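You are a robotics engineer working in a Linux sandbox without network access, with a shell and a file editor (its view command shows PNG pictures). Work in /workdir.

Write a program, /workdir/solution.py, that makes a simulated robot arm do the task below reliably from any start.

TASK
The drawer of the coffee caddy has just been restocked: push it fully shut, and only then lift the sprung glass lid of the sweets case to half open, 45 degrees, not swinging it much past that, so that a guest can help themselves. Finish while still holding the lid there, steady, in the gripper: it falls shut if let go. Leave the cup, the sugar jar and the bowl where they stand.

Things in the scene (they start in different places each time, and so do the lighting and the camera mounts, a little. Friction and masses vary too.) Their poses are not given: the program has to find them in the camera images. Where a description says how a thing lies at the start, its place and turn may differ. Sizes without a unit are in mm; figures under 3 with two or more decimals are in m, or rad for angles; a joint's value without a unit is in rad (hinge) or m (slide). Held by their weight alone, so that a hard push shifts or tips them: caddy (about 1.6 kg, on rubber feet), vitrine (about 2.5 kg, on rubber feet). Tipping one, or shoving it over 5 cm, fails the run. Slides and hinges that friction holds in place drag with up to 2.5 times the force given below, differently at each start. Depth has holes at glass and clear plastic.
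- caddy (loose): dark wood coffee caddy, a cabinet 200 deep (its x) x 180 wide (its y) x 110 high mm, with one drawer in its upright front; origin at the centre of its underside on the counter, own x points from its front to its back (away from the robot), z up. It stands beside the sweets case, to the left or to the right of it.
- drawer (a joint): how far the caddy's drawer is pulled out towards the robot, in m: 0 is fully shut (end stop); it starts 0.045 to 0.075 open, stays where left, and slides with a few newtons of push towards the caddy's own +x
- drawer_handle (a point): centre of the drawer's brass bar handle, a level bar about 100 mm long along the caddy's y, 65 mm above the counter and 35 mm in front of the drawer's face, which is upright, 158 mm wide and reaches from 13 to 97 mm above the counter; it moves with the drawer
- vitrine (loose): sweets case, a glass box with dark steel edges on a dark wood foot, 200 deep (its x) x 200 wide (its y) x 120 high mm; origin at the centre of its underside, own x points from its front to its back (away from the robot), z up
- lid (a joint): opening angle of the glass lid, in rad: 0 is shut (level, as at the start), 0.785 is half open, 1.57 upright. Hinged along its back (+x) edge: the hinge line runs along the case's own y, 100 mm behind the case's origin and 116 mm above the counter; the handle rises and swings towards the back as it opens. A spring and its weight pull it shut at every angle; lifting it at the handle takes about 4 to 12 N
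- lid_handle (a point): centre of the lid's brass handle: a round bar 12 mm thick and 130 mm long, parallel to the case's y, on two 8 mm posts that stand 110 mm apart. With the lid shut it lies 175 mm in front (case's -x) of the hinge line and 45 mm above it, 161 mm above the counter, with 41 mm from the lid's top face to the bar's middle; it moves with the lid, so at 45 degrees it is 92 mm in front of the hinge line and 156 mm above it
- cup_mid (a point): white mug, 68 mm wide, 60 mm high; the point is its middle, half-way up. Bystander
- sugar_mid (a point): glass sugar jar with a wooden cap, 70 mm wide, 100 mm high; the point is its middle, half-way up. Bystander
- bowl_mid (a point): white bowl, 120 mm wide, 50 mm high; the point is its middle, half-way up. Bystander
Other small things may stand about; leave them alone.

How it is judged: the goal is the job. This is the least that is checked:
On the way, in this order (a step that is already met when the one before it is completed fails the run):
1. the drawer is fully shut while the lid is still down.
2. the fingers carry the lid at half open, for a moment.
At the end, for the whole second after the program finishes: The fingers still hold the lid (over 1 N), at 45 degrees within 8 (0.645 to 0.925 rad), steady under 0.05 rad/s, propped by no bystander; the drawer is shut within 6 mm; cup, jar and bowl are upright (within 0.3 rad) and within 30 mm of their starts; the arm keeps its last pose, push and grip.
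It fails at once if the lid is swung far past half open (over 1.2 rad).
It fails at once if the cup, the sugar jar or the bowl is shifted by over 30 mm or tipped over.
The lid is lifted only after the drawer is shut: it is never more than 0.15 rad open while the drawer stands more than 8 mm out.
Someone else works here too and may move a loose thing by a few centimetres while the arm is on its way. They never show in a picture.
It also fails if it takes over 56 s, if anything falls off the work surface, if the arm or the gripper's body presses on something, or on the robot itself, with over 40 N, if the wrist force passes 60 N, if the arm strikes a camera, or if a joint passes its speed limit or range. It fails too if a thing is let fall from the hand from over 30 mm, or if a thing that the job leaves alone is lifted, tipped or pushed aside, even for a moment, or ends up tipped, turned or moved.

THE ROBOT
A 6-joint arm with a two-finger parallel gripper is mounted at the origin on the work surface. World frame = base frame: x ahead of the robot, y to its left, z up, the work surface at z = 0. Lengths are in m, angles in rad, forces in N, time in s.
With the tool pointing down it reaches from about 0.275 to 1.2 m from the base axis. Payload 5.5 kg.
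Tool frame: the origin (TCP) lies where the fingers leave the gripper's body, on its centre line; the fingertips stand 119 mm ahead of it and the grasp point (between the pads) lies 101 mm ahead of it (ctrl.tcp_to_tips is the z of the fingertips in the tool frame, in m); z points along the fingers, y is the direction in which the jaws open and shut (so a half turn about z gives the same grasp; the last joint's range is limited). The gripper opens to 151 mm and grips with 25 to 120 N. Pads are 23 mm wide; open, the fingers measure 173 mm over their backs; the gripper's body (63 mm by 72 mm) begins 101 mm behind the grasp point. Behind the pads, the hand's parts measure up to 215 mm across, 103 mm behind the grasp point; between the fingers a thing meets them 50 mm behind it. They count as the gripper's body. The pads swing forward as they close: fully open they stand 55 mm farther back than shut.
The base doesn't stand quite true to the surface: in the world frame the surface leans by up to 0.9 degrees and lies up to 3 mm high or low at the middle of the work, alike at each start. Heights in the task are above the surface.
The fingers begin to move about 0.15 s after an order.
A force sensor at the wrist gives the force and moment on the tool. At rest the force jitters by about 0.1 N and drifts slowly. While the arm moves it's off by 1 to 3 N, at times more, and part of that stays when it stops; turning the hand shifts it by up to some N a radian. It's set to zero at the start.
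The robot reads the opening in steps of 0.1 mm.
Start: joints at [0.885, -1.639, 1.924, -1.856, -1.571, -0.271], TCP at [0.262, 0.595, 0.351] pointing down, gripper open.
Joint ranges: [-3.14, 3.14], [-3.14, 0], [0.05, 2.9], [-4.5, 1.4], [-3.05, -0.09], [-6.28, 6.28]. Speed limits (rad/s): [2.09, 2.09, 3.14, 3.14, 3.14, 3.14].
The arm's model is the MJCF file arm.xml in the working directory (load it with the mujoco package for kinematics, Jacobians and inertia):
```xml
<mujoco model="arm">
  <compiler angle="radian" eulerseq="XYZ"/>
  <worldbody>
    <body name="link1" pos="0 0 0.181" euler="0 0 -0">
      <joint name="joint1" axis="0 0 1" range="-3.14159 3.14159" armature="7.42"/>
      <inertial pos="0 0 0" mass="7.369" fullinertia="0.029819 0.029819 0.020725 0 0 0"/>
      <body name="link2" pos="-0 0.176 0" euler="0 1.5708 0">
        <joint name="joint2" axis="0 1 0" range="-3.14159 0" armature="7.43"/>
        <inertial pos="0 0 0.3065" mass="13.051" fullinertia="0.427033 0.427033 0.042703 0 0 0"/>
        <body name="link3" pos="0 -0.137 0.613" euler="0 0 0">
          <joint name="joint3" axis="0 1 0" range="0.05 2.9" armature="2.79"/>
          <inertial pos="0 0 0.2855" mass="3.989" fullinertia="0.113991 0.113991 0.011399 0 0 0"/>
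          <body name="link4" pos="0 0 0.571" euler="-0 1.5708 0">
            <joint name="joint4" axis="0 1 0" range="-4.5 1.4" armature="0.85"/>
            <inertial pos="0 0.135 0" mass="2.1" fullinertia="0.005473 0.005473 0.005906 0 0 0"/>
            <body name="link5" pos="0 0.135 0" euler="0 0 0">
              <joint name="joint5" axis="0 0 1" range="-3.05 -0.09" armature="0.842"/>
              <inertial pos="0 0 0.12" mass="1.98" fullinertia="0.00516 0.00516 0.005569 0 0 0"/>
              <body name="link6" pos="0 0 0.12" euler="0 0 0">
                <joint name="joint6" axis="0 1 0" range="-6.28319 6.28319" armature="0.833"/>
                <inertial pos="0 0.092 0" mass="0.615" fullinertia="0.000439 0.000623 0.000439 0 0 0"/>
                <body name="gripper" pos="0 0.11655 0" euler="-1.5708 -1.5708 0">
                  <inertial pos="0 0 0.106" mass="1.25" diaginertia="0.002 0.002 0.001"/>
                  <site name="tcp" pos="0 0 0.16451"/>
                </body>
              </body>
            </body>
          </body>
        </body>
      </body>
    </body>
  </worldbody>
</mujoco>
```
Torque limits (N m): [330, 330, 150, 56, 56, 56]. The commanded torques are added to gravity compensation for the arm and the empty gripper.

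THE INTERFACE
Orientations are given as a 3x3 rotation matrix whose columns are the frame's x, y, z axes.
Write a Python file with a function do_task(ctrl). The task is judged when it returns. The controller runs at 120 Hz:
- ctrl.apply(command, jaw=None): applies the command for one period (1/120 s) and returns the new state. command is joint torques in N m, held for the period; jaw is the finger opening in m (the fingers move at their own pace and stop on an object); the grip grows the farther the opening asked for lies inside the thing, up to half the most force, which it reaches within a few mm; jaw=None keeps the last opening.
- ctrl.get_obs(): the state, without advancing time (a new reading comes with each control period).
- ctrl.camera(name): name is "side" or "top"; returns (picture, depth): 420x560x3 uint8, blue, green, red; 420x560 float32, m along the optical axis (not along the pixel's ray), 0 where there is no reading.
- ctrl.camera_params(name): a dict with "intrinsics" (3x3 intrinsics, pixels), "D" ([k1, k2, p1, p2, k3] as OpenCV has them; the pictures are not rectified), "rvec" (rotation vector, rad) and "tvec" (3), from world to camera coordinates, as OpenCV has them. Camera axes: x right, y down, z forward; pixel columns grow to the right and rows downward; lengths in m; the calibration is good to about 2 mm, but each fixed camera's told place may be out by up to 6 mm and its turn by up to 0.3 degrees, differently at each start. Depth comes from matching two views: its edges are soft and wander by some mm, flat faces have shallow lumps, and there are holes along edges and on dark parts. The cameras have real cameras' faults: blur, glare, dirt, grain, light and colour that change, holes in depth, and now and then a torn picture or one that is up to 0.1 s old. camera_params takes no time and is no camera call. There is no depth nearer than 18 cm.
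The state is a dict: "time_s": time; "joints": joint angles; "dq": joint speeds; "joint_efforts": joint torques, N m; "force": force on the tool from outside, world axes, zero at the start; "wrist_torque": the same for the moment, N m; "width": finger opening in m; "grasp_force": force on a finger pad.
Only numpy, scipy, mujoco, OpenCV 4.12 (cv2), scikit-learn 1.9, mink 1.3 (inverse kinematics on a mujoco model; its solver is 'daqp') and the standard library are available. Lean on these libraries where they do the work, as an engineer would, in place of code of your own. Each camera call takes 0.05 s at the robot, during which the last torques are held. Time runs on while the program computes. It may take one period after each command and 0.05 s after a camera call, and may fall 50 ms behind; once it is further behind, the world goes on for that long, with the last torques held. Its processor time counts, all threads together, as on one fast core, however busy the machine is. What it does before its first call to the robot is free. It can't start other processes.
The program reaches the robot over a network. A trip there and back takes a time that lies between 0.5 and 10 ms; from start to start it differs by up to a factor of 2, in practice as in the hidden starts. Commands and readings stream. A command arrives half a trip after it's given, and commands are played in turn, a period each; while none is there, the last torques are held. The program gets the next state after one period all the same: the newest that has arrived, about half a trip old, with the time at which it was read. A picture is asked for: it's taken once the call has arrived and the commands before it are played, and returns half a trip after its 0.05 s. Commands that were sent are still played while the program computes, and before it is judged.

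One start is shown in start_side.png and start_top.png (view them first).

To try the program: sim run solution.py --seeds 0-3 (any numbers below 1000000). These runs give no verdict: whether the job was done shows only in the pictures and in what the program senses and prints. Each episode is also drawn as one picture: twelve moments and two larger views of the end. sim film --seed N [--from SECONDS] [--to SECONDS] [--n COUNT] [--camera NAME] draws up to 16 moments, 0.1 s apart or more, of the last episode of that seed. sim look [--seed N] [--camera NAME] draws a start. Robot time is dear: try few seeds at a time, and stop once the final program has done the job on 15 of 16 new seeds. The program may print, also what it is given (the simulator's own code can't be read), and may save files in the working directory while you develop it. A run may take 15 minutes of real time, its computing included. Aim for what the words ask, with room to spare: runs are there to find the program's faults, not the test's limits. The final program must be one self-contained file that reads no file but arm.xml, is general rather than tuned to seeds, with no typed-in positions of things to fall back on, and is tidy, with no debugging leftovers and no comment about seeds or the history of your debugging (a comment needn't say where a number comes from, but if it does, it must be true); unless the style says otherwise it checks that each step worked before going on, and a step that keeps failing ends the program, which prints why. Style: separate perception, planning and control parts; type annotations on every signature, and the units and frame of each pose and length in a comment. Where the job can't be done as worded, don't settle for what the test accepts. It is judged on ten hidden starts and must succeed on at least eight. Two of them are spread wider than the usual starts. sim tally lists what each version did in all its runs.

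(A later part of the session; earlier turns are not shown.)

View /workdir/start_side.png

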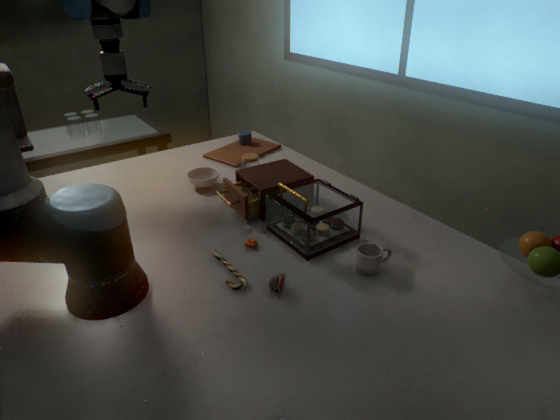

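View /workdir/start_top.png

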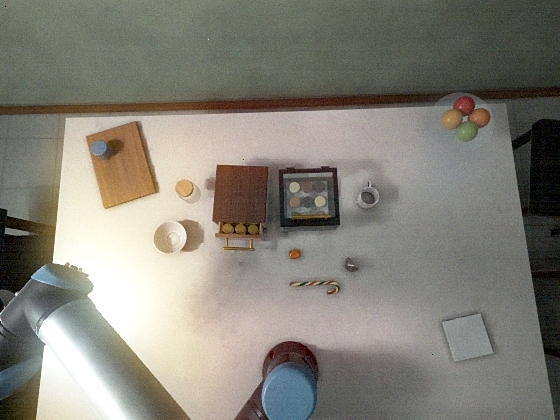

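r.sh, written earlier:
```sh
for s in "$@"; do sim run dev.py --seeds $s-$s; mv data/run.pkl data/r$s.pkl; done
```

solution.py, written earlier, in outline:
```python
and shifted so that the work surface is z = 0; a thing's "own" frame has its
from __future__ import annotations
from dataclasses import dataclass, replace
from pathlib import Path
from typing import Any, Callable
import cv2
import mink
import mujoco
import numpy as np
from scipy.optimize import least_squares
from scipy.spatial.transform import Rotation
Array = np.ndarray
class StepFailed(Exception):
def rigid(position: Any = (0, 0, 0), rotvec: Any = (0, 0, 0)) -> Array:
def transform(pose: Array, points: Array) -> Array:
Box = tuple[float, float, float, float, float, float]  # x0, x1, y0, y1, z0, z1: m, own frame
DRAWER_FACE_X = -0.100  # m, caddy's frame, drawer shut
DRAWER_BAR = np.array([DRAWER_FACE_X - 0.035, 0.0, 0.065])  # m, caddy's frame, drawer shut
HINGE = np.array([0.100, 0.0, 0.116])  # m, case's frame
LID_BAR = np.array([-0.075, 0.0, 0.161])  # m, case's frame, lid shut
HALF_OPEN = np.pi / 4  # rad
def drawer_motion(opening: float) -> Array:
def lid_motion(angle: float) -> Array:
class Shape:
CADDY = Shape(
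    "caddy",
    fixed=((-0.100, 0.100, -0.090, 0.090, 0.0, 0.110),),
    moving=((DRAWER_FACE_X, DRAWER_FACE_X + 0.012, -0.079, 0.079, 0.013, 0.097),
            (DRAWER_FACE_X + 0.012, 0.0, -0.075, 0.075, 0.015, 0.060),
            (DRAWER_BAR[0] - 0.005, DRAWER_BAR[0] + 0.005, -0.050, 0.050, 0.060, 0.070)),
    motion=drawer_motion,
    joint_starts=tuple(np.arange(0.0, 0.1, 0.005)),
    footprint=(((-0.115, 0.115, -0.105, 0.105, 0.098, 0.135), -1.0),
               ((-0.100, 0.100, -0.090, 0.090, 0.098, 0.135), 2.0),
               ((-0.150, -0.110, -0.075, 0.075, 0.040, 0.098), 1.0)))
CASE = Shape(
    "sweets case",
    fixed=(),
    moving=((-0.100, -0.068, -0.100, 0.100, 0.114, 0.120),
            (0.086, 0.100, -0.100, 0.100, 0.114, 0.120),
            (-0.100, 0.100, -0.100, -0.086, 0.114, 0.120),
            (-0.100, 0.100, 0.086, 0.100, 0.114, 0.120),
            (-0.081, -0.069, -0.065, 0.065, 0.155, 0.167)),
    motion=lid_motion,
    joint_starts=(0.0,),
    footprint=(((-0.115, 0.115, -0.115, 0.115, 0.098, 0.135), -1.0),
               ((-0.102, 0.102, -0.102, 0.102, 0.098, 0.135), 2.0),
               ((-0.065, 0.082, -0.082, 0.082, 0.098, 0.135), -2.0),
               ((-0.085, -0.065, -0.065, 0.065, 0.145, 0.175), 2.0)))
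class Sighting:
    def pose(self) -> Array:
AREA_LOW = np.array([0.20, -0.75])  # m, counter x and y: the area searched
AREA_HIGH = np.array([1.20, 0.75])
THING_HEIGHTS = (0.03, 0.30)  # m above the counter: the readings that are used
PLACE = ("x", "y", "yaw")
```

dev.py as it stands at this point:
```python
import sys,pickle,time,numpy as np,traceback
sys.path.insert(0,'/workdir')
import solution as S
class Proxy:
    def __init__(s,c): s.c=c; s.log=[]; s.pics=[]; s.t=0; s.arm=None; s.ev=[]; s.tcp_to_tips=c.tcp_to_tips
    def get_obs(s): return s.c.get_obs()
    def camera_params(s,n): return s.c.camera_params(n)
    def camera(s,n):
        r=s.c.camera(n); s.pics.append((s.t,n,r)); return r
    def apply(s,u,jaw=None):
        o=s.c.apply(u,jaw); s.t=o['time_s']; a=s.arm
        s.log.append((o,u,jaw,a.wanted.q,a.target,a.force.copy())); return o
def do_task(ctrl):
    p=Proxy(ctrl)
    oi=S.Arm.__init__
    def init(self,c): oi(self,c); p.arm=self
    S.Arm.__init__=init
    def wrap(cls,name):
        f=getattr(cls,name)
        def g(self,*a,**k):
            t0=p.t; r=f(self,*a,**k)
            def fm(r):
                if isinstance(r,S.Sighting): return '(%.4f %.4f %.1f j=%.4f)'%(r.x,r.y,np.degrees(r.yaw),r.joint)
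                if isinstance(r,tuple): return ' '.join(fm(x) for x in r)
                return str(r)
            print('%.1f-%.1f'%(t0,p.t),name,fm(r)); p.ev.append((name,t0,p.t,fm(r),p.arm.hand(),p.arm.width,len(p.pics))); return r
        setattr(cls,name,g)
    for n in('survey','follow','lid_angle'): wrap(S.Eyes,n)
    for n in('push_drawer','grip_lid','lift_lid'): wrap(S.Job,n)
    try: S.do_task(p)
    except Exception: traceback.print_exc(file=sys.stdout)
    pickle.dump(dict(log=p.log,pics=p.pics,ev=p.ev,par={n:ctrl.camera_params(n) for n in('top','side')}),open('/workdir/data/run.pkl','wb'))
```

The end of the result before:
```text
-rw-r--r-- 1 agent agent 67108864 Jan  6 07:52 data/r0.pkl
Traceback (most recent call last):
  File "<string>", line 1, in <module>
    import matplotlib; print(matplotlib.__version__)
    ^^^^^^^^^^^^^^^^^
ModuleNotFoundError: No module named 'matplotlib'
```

```bash
cd /workdir; sed -i 's/s.pics.append((s.t,n,r))/s.pics.append((s.t,n,(r[0] if len(s.pics)%3==0 else None,(r[1]*1e4).astype("u2"))))/' dev.py; sh r.sh 3 9 11
cat > plot.py <<'E'
import pickle,sys,cv2,numpy as np
def panel(t,Y,name,W=1500,H=190):
    im=np.full((H,W,3),255,'u1');Y=np.array(Y).reshape(len(t),-1);lo,hi=Y.min(),Y.max()
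    cols=[(0,0,220),(0,160,0),(220,0,0),(0,160,200),(200,0,200),(150,150,0)]
    for s in range(int(t[0])+1,int(t[-1])+1):
        x=int((s-t[0])/(t[-1]-t[0])*W);cv2.line(im,(x,0),(x,H),(225,)*3);cv2.putText(im,str(s),(x,H-3),0,.35,(0,0,0))
    y0=int(H-5-(0-lo)/(hi-lo)*(H-10));cv2.line(im,(0,y0),(W,y0),(180,)*3)
    for k in range(Y.shape[1]):
        cv2.polylines(im,[np.c_[(t-t[0])/(t[-1]-t[0])*W,H-5-(Y[:,k]-lo)/(hi-lo)*(H-10)].astype('i4')],False,cols[k])
    cv2.putText(im,'%s [%.3g, %.3g]'%(name,lo,hi),(5,15),0,.5,(0,0,0));im[-1]=0;return im
ims=[]
for s in sys.argv[1:]:
    d=pickle.load(open(f'data/r{s}.pkl','rb'));L=d['log'];t=np.array([l[0]['time_s'] for l in L]);g=lambda k:np.array([l[0][k] for l in L])
    ims+=[panel(t,g('force'),s+' F'),panel(t,1e3*(np.array([l[3] for l in L])-g('joints')-g('dq')/120),'err mrad'),panel(t,np.c_[g('width')*1e3,g('grasp_force')],'w,gf')]
    if len(sys.argv)<3: ims+=[panel(t,[l[1] for l in L],'tau'),panel(t,g('dq'),'dq'),panel(t,g('wrist_torque'),'M')]
cv2.imwrite('pics/plot.png',np.vstack(ims))
E
python plot.py 3 9 11
```

View /workdir/pics/plot.png

```text
seed 3: ran (26.06 s, 0.46 s of it while the program computed)
  peaks (forces smoothed over 0.04 s; joint_speed as a share of its limit): {'wrist_N': 10.22, 'joint_speed': 0.64}; upsets: ['vitrine was moved 25 mm at 1.6 s']
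  printed:
    0.0-0.0 survey (0.6988 -0.1166 -4.9 j=0.0527) (0.5315 0.1626 -17.9 j=0.0000)
    3.6-3.6 follow (0.6993 -0.1158 -5.3 j=0.0543)
    5.3-5.3 follow (0.7003 -0.1161 -5.5 j=0.0547)
    5.3-10.3 push_drawer False
    False
    11.9-11.9 follow (0.7140 -0.1172 -4.9 j=0.0153)
    14.0-14.0 follow (0.5169 0.1847 -18.0 j=0.0000)
    14.9-14.9 follow (0.5166 0.1850 -18.6 j=0.0000)
    16.4-16.4 follow (0.5157 0.1853 -18.3 j=0.0000)
    11.9-18.9 grip_lid (0.5157 0.1853 -18.3 j=0.0000)
    23.9-23.9 lid_angle 0.7887955941097631
    0.0013194454725357955 0.7887955941097631
    18.9-24.7 lift_lid None
seed 3 drawn, picture: /workdir/pics/film_14_3.png
1 run
seed 9: ran (27.1 s, 0.27 s of it while the program computed)
  peaks (forces smoothed over 0.04 s; joint_speed as a share of its limit): {'wrist_N': 10.22, 'joint_speed': 0.69}; upsets: ['vitrine was moved 22 mm at 13.8 s']
  printed:
    0.0-0.0 survey (0.6401 -0.1055 6.6 j=0.0617) (0.6400 0.1240 7.9 j=0.0000)
    3.4-3.4 follow (0.6417 -0.1036 7.5 j=0.0630)
    5.1-5.1 follow (0.6418 -0.1039 7.5 j=0.0627)
    5.1-9.0 push_drawer True
    True
    10.6-10.6 follow (0.6386 -0.1042 7.8 j=0.0011)
    12.9-12.9 follow (0.6391 0.1236 7.1 j=0.0000)
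    14.5-14.5 follow (0.6191 0.1127 7.9 j=0.0000)
    15.9-15.9 follow (0.6196 0.1124 8.2 j=0.0000)
    17.4-17.4 follow (0.6189 0.1130 7.8 j=0.0000)
    10.6-19.8 grip_lid (0.6189 0.1130 7.8 j=0.0000)
    24.8-24.8 lid_angle 0.7753504952824487
    0.0018174873620127414 0.7753504952824487
    19.8-25.7 lift_lid None
seed 9 drawn, picture: /workdir/pics/film_15_9.png
1 run
seed 11: ran (14.68 s, 0.19 s of it while the program computed)
  peaks (forces smoothed over 0.04 s; joint_speed as a share of its limit): {'wrist_N': 15.47, 'joint_speed': 0.65}
  printed:
    0.0-0.0 survey (0.5970 0.1676 7.6 j=0.0651) (0.5652 -0.2427 -33.9 j=0.0000)
    2.7-2.7 follow (0.5980 0.1697 8.2 j=0.0696)
    4.5-4.5 follow (0.5975 0.1694 8.0 j=0.0694)
    4.5-10.2 push_drawer False
    False
    11.8-11.8 follow (0.6121 0.1716 8.0 j=0.0150)
    Stopped: the hand met something on its way.
seed 11 drawn, picture: /workdir/pics/film_16_11.png
1 run
```

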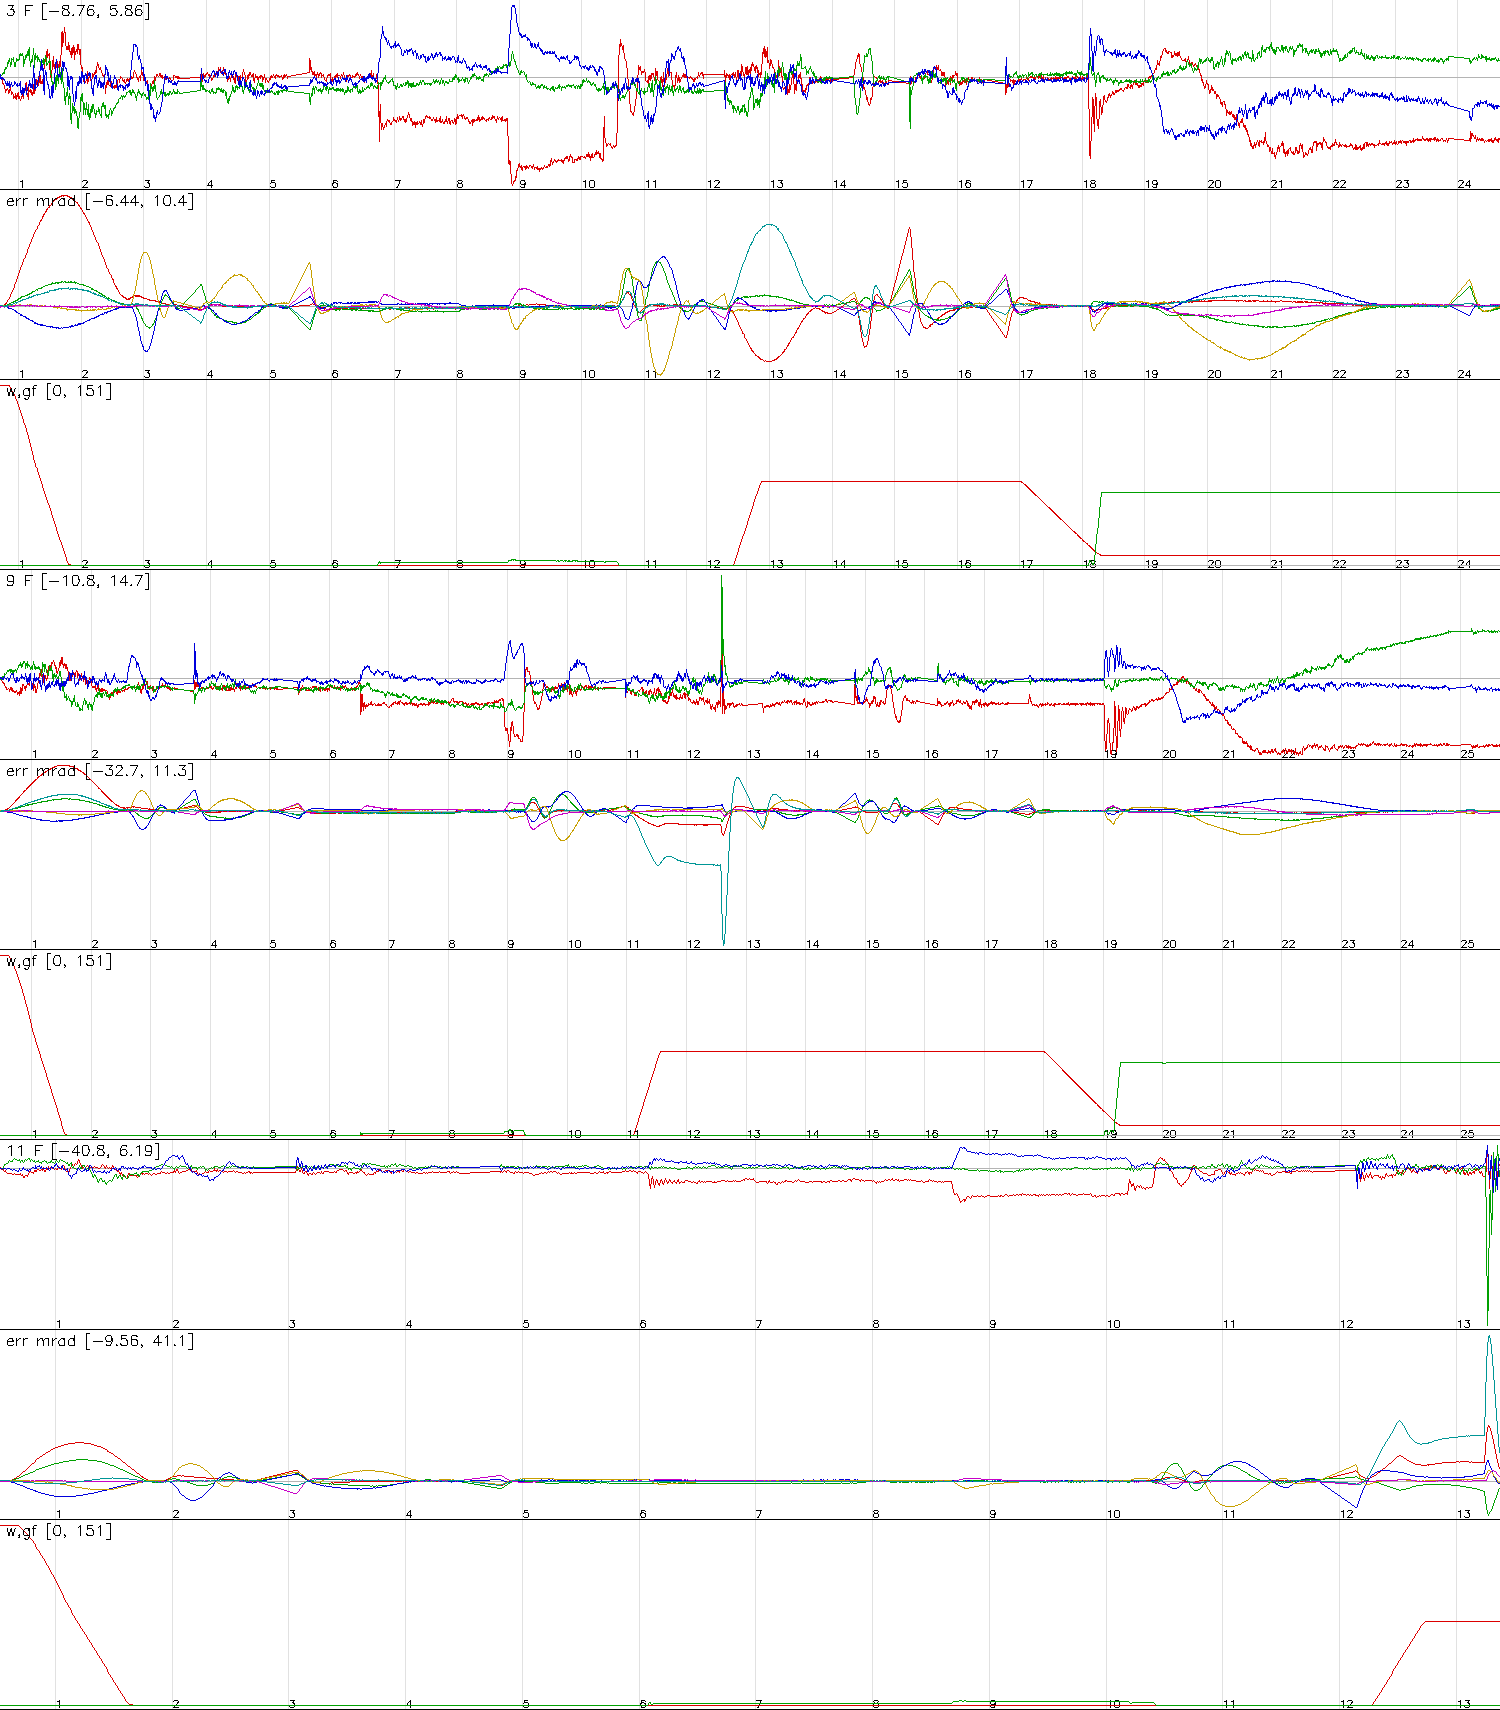

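```bash
cd /workdir; cat > rp.py <<'E'
import pickle,numpy as np,cv2
import solution as S
class Fake:
    def __init__(s,d): s.d=d; s.i=0
    def camera(s,n):
        p=s.d['pics'][s.i]; assert p[1]==n; s.i+=1; return p[2][0],p[2][1].astype('f4')/1e4
    def camera_params(s,n): return s.d['par'][n]
def load(s): return pickle.load(open(f'data/r{s}.pkl','rb'))
E
cat > t2.py <<'E'
from rp import *
rows=[]
for s in (3,9,11):
    d=load(s);f=Fake(d);e=S.Eyes(f);c,v=e.survey()
    ev=[x for x in d['ev'] if x[0]=='push_drawer'][0]
    L=[l for l in d['log'] if ev[1]<l[0]['time_s']<=ev[2]]
    inw=c.pose()[:3,0]
    x=np.array([(S.transform(np.linalg.inv(e.counter@c.pose()),l[4][:3,3]))[0] for l in L]);F=np.array([-l[5]@inw for l in L])
    print(s,c.joint,' '.join('%.0f:%.1f'%(a*1e3,b) for a,b in list(zip(x,F))[60::8]))
    fe=[x for x in d['ev'] if x[0]=='follow'];ims=[]
    for k in(1,2):
        f.i=fe[k][6]-6; P=e.look(fe[k][4],fe[k][5]); q=S.Sighting(*[float(z) for z in fe[k][3][1:-1].replace('j=','').split()]);q=S.replace(q,yaw=np.radians(q.yaw))
        o=S.transform(np.linalg.inv(q.pose()),P);im=np.zeros((800,800,3),'u1')
        im[:,::100]=60
        for p in o:
            if abs(p[1])<.12 and -.25<p[0]<.15 and p[2]<.16:
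                col=cv2.applyColorMap(np.array([[int(p[2]/.16*255)]],'u1'),cv2.COLORMAP_TURBO)[0,0].tolist()
                cv2.circle(im,(int((p[0]+.25)*2000),int((p[1]+.12)*2000)),1,col,-1)
                if abs(p[1])<.075: cv2.circle(im,(int((p[0]+.25)*2000),int(800-p[2]*2000)),1,col,-1)
        ims.append(cv2.resize(im,(600,600),interpolation=cv2.INTER_AREA))
    pic=d['pics'][fe[2][6]-6][2][0];ims.append(cv2.resize(pic[100:300,180:380],(600,600)))
    rows.append(np.hstack(ims))
cv2.imwrite('pics/t2.png',np.vstack(rows))
E
python t2.py
```

View /workdir/pics/t2.png

```text
3 0.052699727867278924 -226:0.2 -224:0.1 -222:0.4 -220:0.3 -218:0.2 -216:0.2 -214:0.5 -212:0.3 -210:0.2 -208:0.3 -206:3.7 -204:4.3 -202:4.0 -200:3.9 -198:3.8 -196:3.7 -194:3.9 -192:3.6 -190:4.1 -188:4.1 -186:4.1 -184:3.6 -182:3.8 -180:3.9 -178:3.8 -176:4.0 -174:3.9 -172:3.9 -170:4.0 -168:3.5 -167:3.7 -166:3.9 -166:4.0 -165:3.8 -164:3.8 -163:3.8 -162:3.8 -162:3.7 -161:3.8 -160:3.9 -159:4.0 -158:7.1 -158:8.9 -157:7.8 -156:7.8 -155:7.7 -154:7.6 -154:7.7 -153:7.8 -152:7.7 -151:7.6 -150:7.3 -150:7.1 -149:7.1 -148:7.0 -147:7.0 -146:7.1 -146:7.0 -145:6.8 -144:6.8 -143:6.8 -142:6.8 -142:6.5 -141:6.9
9 0.06172181329334713 -233:0.2 -231:-0.1 -229:-0.1 -227:0.0 -225:-0.1 -223:-0.0 -221:0.3 -219:0.2 -217:-0.4 -215:1.5 -213:2.4 -211:2.3 -209:2.3 -207:2.4 -205:2.4 -203:2.4 -201:2.7 -199:2.3 -197:2.3 -195:2.1 -193:2.3 -191:2.3 -189:2.5 -187:2.7 -185:2.5 -183:2.5 -181:2.5 -179:2.2 -177:2.3 -175:2.4 -173:2.2 -171:2.4 -169:2.0 -168:2.2 -167:2.2 -166:2.4 -165:2.7 -165:2.7 -164:2.6 -163:2.6 -162:2.6 -161:2.4 -161:2.4 -160:2.3 -159:1.9 -158:4.3 -157:7.0
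11 0.06511219162734051 -240:0.1 -238:0.5 -236:0.4 -234:0.3 -232:0.3 -230:0.4 -228:0.3 -226:0.3 -224:0.3 -222:0.0 -220:0.0 -218:0.2 -216:1.2 -214:2.6 -212:2.6 -210:2.8 -208:2.8 -206:2.5 -204:2.9 -202:2.7 -200:2.7 -198:2.7 -196:2.5 -194:2.5 -192:2.4 -190:2.1 -188:2.6 -186:2.6 -184:2.8 -182:2.9 -180:2.6 -178:2.6 -176:2.7 -174:2.8 -172:2.7 -170:2.8 -168:2.6 -166:2.5 -165:2.3 -163:2.2 -162:2.4 -161:2.6 -160:2.7 -159:2.2 -158:2.2 -158:2.3 -157:2.4 -156:2.6 -155:2.4 -154:2.6 -154:2.7 -153:3.6 -152:7.2 -151:7.0 -150:6.7 -150:6.6 -149:6.6 -148:6.6 -147:6.4 -146:6.3 -146:6.1 -145:6.2 -144:6.3 -143:6.2 -142:6.1 -142:6.1 -141:6.0 -140:6.1 -139:6.0 -138:6.3 -138:6.4 -137:6.3 -136:6.0 -135:6.0
```

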